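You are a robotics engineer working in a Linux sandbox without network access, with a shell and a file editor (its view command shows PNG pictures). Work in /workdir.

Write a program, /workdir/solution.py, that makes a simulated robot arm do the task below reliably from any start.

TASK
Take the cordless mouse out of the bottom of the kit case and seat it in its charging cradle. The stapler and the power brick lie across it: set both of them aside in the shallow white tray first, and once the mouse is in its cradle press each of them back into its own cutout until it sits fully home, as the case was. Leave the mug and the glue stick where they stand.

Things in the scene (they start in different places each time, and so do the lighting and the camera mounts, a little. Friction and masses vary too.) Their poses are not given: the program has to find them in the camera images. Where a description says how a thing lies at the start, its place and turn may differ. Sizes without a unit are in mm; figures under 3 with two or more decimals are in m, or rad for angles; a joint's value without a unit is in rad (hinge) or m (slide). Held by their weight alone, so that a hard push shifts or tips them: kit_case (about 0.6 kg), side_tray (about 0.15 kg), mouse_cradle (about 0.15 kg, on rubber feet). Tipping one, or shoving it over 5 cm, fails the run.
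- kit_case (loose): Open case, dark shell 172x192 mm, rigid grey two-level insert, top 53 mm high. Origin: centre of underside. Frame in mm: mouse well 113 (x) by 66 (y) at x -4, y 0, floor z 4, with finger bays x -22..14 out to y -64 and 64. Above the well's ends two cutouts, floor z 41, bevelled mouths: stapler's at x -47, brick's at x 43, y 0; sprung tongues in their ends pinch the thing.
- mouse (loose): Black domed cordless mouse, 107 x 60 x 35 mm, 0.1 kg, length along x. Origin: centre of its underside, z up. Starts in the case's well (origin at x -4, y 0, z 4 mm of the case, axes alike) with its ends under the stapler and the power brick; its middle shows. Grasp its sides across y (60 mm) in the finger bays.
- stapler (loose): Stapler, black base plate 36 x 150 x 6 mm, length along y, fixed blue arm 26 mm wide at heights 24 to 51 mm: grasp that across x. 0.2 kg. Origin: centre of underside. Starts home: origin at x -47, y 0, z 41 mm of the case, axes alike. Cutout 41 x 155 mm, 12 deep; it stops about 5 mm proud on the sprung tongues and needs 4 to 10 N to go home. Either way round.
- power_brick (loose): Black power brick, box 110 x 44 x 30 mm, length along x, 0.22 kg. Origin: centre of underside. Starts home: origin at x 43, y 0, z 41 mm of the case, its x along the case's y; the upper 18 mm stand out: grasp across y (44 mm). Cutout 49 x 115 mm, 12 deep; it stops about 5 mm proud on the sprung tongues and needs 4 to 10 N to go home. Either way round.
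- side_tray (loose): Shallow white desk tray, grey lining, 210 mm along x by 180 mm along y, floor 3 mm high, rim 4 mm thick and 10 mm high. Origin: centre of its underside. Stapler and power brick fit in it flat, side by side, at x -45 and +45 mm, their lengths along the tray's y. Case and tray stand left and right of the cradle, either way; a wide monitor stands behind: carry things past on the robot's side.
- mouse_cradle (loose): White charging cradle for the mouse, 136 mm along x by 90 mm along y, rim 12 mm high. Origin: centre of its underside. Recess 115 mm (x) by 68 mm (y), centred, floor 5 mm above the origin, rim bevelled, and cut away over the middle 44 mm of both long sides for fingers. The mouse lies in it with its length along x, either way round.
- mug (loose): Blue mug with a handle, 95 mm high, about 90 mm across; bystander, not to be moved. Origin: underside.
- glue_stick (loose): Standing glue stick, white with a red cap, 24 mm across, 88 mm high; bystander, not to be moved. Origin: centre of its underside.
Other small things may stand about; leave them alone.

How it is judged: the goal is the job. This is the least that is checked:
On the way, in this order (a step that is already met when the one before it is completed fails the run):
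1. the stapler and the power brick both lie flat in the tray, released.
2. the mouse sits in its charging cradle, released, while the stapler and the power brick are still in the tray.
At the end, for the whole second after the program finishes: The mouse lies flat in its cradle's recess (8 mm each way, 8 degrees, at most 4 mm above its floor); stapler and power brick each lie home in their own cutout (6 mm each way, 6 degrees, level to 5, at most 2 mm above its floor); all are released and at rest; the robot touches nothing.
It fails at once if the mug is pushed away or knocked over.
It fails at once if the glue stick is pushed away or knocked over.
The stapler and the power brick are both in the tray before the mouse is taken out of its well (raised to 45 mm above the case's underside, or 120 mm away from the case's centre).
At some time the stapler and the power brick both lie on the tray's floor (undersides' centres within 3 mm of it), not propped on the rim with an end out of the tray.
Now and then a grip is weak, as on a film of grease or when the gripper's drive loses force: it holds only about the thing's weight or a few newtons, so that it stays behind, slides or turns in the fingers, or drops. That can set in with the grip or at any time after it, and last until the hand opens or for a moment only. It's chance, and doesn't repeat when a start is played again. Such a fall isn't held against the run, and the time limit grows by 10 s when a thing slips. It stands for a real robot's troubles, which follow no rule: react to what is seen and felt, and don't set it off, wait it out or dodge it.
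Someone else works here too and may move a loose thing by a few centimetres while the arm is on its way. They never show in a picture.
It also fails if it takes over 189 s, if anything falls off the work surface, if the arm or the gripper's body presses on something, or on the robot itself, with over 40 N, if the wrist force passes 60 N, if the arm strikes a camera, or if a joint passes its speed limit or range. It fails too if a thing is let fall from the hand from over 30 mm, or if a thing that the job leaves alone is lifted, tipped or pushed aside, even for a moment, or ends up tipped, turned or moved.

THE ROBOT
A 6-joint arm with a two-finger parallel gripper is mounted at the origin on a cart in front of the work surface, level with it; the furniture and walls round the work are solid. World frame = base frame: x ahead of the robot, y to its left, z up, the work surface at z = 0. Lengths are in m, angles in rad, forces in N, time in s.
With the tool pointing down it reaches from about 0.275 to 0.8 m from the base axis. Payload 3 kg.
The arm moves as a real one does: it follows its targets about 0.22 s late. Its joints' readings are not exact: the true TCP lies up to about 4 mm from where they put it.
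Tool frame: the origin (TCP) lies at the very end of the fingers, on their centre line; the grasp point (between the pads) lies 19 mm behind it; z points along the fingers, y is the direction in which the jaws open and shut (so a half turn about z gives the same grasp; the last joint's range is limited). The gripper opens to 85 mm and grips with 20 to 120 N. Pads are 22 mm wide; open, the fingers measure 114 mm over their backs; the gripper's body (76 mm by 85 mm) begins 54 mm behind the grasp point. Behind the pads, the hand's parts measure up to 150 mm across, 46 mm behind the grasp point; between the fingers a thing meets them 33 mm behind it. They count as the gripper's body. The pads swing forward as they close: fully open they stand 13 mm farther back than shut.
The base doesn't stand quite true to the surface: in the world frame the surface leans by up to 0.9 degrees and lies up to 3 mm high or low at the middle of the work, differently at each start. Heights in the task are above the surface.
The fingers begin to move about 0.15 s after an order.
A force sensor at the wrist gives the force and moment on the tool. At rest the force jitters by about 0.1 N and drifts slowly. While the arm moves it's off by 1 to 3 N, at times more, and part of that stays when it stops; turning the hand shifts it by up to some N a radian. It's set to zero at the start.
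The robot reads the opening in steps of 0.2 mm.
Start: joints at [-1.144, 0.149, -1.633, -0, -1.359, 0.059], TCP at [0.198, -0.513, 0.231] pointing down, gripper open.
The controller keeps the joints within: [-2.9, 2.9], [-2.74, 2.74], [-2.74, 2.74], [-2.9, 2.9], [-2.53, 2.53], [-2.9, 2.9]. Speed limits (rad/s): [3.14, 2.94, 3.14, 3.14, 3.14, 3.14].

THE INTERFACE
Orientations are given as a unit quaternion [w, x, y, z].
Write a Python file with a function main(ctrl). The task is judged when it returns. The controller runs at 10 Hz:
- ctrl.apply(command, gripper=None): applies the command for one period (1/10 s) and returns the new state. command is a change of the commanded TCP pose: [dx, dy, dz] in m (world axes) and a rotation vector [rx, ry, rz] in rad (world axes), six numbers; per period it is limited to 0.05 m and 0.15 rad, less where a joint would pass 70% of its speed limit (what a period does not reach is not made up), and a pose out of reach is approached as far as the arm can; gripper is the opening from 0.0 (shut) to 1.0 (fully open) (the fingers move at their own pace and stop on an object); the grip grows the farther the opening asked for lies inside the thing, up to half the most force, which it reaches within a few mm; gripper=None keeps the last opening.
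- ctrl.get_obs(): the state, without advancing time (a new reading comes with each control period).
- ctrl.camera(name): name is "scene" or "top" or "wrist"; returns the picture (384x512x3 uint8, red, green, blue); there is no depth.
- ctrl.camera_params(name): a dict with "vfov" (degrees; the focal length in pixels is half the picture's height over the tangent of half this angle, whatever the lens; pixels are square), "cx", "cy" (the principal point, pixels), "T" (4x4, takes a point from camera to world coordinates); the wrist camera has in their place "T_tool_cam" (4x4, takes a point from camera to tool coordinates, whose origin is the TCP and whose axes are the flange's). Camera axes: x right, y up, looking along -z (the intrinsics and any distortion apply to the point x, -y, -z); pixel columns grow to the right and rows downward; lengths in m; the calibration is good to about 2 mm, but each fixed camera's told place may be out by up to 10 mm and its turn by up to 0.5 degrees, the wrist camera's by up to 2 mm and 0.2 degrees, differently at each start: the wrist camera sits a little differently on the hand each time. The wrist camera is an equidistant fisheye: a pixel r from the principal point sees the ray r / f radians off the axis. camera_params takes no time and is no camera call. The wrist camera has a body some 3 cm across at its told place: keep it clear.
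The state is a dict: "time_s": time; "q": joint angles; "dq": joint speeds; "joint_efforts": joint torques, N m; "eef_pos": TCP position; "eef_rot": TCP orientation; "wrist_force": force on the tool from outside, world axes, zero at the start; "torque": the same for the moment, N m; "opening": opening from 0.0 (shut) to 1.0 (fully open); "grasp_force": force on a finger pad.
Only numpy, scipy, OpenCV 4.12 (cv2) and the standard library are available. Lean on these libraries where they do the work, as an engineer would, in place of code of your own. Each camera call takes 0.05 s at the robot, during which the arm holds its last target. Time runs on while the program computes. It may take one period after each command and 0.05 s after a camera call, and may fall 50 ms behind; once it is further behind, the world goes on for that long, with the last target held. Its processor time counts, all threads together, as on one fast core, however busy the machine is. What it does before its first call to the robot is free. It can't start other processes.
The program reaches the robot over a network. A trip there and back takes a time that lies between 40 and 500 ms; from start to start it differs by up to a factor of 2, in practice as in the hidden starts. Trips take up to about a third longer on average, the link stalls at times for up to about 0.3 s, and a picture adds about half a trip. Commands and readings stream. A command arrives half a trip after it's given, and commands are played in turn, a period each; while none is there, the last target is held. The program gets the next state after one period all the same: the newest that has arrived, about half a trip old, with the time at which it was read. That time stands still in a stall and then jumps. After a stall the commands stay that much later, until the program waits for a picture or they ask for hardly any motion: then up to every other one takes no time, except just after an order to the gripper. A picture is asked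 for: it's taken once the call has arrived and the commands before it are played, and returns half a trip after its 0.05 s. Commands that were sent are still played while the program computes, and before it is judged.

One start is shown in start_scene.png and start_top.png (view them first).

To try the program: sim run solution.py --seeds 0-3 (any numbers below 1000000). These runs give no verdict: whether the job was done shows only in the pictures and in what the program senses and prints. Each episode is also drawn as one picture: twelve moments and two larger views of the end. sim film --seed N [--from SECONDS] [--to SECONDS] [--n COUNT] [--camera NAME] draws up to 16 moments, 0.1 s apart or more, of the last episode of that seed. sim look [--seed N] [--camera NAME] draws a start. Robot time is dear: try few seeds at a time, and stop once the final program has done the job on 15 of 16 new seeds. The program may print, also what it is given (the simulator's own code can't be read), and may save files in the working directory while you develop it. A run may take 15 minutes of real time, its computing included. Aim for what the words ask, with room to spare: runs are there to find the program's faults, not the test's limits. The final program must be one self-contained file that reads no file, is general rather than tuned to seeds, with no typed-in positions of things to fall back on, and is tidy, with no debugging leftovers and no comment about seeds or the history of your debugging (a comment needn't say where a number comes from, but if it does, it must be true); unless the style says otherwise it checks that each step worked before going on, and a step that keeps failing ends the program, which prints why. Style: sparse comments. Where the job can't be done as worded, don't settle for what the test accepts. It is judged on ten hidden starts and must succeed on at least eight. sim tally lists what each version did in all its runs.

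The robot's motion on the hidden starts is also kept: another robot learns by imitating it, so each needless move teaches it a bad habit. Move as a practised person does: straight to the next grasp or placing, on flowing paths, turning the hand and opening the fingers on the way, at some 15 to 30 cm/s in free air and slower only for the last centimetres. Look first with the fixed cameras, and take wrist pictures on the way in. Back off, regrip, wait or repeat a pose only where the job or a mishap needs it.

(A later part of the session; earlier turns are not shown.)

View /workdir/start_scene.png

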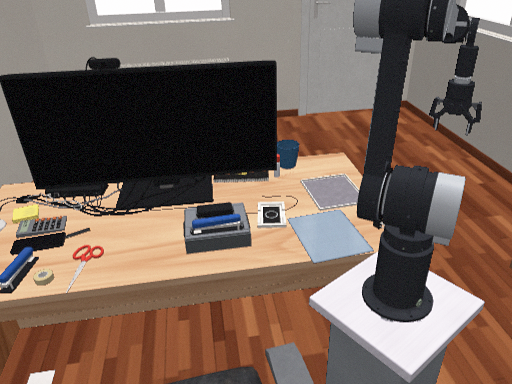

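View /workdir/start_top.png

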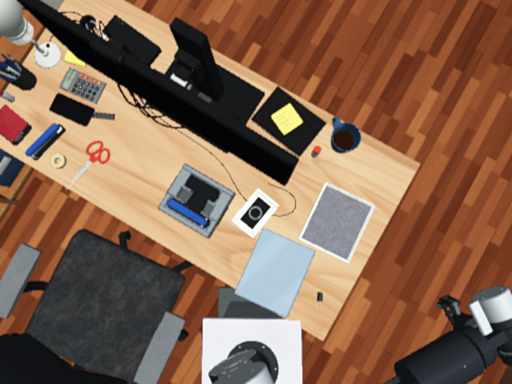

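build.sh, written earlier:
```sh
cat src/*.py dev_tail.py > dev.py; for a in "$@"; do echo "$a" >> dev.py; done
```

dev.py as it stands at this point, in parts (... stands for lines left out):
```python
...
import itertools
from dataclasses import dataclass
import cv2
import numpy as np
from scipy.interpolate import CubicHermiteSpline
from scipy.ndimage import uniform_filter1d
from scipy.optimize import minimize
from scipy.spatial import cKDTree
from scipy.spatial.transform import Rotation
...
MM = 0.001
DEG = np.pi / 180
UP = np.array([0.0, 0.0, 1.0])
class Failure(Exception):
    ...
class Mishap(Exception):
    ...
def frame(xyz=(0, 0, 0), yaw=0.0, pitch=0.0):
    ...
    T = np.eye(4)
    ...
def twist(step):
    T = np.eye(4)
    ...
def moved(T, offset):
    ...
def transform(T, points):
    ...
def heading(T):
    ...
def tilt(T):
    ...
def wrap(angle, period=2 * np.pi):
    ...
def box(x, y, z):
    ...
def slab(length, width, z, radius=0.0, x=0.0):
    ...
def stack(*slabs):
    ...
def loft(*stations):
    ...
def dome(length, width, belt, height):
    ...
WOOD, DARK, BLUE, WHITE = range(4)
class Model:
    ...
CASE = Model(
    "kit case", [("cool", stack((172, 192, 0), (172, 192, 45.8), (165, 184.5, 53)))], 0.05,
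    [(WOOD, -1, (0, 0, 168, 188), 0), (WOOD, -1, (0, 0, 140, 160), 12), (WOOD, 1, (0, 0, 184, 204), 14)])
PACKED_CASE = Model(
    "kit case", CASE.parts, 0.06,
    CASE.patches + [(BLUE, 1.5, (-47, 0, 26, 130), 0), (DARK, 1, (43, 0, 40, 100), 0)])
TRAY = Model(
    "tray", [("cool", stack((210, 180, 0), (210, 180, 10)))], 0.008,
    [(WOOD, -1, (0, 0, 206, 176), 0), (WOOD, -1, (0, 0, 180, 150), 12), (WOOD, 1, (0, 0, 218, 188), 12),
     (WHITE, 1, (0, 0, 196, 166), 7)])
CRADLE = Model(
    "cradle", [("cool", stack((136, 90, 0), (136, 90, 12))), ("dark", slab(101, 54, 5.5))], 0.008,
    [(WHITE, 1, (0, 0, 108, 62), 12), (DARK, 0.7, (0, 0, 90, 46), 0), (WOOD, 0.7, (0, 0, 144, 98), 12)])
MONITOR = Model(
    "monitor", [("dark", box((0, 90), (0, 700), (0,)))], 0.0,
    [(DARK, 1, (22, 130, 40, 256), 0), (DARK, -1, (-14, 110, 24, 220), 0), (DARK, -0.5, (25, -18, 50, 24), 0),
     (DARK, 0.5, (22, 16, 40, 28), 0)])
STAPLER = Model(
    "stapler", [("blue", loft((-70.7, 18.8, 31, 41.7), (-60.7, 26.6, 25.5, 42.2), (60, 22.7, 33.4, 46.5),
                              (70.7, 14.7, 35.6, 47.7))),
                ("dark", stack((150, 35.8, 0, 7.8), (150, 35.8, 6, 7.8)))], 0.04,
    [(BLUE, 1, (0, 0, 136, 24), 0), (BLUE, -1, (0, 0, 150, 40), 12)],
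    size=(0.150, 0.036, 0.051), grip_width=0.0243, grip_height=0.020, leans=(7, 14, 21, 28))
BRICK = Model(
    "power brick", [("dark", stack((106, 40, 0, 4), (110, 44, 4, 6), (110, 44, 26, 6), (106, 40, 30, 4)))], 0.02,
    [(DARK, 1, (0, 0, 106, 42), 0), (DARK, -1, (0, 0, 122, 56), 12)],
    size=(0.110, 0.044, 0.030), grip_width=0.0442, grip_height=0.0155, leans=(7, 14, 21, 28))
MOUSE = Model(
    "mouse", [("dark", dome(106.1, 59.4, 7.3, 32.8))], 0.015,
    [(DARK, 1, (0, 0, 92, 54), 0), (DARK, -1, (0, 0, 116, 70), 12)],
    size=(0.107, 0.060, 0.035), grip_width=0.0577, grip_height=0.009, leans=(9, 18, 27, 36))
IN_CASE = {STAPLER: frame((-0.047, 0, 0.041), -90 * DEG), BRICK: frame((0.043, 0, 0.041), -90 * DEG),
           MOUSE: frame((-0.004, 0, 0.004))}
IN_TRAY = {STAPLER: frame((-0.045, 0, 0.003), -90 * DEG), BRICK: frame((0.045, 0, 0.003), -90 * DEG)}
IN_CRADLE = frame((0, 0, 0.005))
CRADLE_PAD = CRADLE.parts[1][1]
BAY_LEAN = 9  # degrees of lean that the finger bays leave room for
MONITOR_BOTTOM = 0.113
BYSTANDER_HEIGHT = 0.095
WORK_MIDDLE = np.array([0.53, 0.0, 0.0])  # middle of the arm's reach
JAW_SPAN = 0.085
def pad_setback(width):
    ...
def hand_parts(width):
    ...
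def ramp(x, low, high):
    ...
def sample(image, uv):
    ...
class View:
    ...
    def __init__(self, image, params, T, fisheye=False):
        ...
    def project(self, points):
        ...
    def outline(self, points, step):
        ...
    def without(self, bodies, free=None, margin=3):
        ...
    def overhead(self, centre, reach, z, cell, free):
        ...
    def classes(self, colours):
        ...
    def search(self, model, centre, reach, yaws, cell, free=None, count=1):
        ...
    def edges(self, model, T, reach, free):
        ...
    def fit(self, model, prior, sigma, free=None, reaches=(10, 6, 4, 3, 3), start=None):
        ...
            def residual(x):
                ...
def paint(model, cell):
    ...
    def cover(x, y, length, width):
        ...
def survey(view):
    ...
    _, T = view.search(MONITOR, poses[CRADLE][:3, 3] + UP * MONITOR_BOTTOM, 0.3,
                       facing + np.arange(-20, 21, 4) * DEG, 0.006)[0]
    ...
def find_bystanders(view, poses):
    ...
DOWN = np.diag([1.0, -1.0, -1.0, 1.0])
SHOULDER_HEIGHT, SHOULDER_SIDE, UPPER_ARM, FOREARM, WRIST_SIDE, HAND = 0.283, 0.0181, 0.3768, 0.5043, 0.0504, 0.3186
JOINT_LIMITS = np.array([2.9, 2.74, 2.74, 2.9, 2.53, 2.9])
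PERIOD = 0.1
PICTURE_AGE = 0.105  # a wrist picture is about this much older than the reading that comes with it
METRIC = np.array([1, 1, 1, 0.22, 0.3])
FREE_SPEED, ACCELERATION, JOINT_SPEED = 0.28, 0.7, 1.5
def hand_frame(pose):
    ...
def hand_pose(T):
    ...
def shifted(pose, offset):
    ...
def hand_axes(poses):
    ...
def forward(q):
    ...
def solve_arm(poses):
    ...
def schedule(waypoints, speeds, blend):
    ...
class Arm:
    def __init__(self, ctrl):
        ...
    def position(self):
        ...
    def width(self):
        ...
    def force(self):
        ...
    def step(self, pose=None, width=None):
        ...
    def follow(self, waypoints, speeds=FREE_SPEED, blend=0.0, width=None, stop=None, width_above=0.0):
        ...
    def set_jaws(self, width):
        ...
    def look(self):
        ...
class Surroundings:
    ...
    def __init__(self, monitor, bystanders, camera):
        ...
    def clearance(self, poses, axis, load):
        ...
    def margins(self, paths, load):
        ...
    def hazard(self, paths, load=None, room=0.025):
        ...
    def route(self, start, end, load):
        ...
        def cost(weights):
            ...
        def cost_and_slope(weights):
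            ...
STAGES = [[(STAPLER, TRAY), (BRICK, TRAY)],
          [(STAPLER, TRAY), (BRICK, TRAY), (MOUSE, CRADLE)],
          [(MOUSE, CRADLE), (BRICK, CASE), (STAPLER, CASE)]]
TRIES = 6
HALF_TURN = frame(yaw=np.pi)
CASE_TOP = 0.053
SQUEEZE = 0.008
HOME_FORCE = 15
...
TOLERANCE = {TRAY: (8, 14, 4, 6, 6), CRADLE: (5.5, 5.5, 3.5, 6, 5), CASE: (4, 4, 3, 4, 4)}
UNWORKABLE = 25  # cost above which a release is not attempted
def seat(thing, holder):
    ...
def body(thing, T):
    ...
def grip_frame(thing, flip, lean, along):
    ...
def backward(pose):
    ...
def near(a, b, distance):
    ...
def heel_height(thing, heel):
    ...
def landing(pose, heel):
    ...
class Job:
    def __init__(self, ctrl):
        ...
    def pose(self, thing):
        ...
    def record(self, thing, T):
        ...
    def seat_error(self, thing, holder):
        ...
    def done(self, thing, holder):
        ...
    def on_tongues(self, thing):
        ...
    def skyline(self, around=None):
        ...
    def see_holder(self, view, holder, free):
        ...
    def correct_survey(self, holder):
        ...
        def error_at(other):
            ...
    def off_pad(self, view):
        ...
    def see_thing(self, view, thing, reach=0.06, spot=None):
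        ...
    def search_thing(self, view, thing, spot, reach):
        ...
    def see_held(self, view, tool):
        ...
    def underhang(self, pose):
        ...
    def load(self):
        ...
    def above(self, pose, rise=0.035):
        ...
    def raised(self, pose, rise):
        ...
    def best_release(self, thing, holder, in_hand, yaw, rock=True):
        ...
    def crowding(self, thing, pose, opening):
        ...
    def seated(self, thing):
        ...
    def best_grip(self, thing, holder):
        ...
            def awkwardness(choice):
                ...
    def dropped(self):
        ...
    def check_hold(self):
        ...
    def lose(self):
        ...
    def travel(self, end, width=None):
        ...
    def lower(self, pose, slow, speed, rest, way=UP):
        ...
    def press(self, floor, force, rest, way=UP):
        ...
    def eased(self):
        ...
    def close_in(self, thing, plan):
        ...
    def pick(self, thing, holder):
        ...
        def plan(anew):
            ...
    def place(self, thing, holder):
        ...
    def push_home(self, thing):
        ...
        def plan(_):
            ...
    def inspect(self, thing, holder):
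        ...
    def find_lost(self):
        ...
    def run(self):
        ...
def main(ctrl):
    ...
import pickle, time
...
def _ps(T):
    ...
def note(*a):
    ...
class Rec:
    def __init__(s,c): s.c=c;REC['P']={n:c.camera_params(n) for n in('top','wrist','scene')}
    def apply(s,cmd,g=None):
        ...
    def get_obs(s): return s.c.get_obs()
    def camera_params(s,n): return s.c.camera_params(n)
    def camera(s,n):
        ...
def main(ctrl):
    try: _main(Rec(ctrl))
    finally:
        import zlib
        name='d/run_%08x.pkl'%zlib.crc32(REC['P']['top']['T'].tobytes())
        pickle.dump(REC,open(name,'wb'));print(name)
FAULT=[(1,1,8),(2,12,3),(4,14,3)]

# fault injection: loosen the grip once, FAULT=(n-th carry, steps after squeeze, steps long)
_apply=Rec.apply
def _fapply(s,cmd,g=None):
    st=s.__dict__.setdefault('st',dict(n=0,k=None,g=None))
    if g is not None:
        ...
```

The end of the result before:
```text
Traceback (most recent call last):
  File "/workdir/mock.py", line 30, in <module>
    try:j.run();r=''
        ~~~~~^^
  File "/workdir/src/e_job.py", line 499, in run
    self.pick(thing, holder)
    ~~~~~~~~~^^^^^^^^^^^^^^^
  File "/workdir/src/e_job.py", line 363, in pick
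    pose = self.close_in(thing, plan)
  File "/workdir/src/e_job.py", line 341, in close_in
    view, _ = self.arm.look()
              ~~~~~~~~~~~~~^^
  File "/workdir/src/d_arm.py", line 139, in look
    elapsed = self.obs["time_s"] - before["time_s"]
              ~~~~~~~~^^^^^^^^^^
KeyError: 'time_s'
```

```bash
cd /workdir; sed -i 's/dict(q=q,/dict(time_s=0,q=q,/' mock.py; OMP_NUM_THREADS=1 python3 mock.py 0,7,17,50 && sh build.sh 'FAULT=[(1,1,8),(2,12,3),(4,14,3)]' && cat fault.py >> dev.py && sim run dev.py --seeds 8 2>&1 | grep -v ' grip \| home '
```

```text
0 T46.6 gap 31@13.9 play 0.42 rot 0.107 dq 1.12 turn 8.8 cpu 0.06 ['0/0', '0/0', '0/0', '0/0', '0/0'] q5 0.87 
7 T49.7 gap 10@13.7 play 0.23 rot 0.109 dq 1.02 turn 13.1 cpu 0.08 ['0/0', '0/0', '-20/-12', '0/0', '0/0'] q5 0.59 
17 T50.4 gap 9@29.9 play 0.06 rot 0.116 dq 1.48 turn 13.2 cpu 0.08 ['0/0', '0/0', '-23/24', '0/0', '0/0'] q5 0.39 
50 T48.5 gap -1@23.8 play 0.32 rot 0.095 dq 1.31 turn 13.8 cpu 0.09 ['-13/0', '-13/0', '9/0', '-13/0', '-13/0'] q5 0.75 
seed 8: stopped at 18.77 s: the force at the wrist passed 60 N (18.77 s, 0.71 s of it while the program computed)
  peaks (forces smoothed over 0.04 s; joint_speed as a share of its limit): {'wrist_N': 61.05, 'joint_speed': 0.3}; upsets: ['side_tray was moved 16 mm at 12.8 s']
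  printed:
    2.7 p2 holder kit case [494.0 -287.6 -1.1 | -19.7 0.1 0.0] q0.86 d [-2.7 10.2 -1.1 | 0.2 0.1 0.0]
    4.5 grasp stapler 24.9 0.11617640347927548 [-0.039  0.25   0.052] [ 0.06  -0.465  1.094]
    FAULT stapler
    stapler: it slipped out of the fingers
    7.0 p3 holder kit case [494.5 -288.4 -1.6 | -19.9 0.1 -0.3] q0.96 d [0.8 -0.7 -0.4 | -0.2 -0.0 -0.3]
    7.0 p3 thing stapler [458.0 -215.4 0.0 | -111.3 0.0 0.0] q0.00 d [0.0 -0.0 0.0 | -0.0 0.0 0.0]
    7.0 p3 search stapler [451.2 -272.7 40.8 | -109.6 0.6 -2.3] q0.91 d [55.8 14.5 40.8 | 1.8 0.6 -2.3]
    8.6 p4 holder kit case [494.3 -287.8 -1.4 | -19.7 0.1 -0.0] q0.84 d [-0.4 0.5 0.1 | 0.2 0.0 0.3]
    8.6 p4 thing stapler [450.3 -271.8 43.4 | -109.6 0.0 -1.5] q0.95 d [-0.4 -0.9 2.5 | -0.3 -0.8 0.8]
    10.0 grasp stapler 23.3 12.41154712275602 [-0.542  0.383  1.254] [ 0.206 -0.405  1.08 ]
    FAULT stapler
    stapler: it slipped out of the fingers
    13.7 p6 holder cradle [495.8 -0.8 0.9 | -40.8 -0.0 0.1] q0.82 d [-3.2 -3.0 0.9 | 0.4 -0.0 0.1]
    13.7 p6 thing stapler [457.1 -44.6 0.0 | -116.6 0.0 0.0] q0.07 d [0.7 0.4 0.0 | -1.0 0.0 0.0]
    13.7 p6 search stapler [403.2 -81.9 -3.5 | -132.4 -21.5 3.7] q0.54 d [57.6 -32.1 -3.5 | -16.8 -21.5 3.7]
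    15.6 p7 holder cradle [495.3 -1.0 1.2 | -41.0 -0.0 -0.0] q0.83 d [-0.3 -0.4 0.3 | -0.1 0.0 -0.1]
    15.6 p7 thing stapler [457.7 -43.5 0.0 | -117.4 -0.2 0.0] q0.10 d [-0.5 0.5 0.0 | -1.8 -0.2 0.0]
    15.6 p7 search stapler [406.7 -78.0 -6.9 | -132.5 -22.5 3.9] q0.61 d [52.6 -30.6 -6.9 | -16.9 -22.5 3.9]
    17.5 p8 thing stapler [409.7 -78.5 -3.4 | -135.2 -21.2 9.8] q0.57 d [-0.2 2.8 3.6 | -2.5 1.1 4.9]
    17.5 p8 search stapler [409.7 -78.5 -3.4 | -135.2 -21.2 9.8] q0.67 d [-0.2 2.8 3.6 | -2.5 1.1 4.9]
    d/run_fb188aca.pkl
seed 8 drawn, picture: /workdir/pics/film_12_8.png
1 run
```

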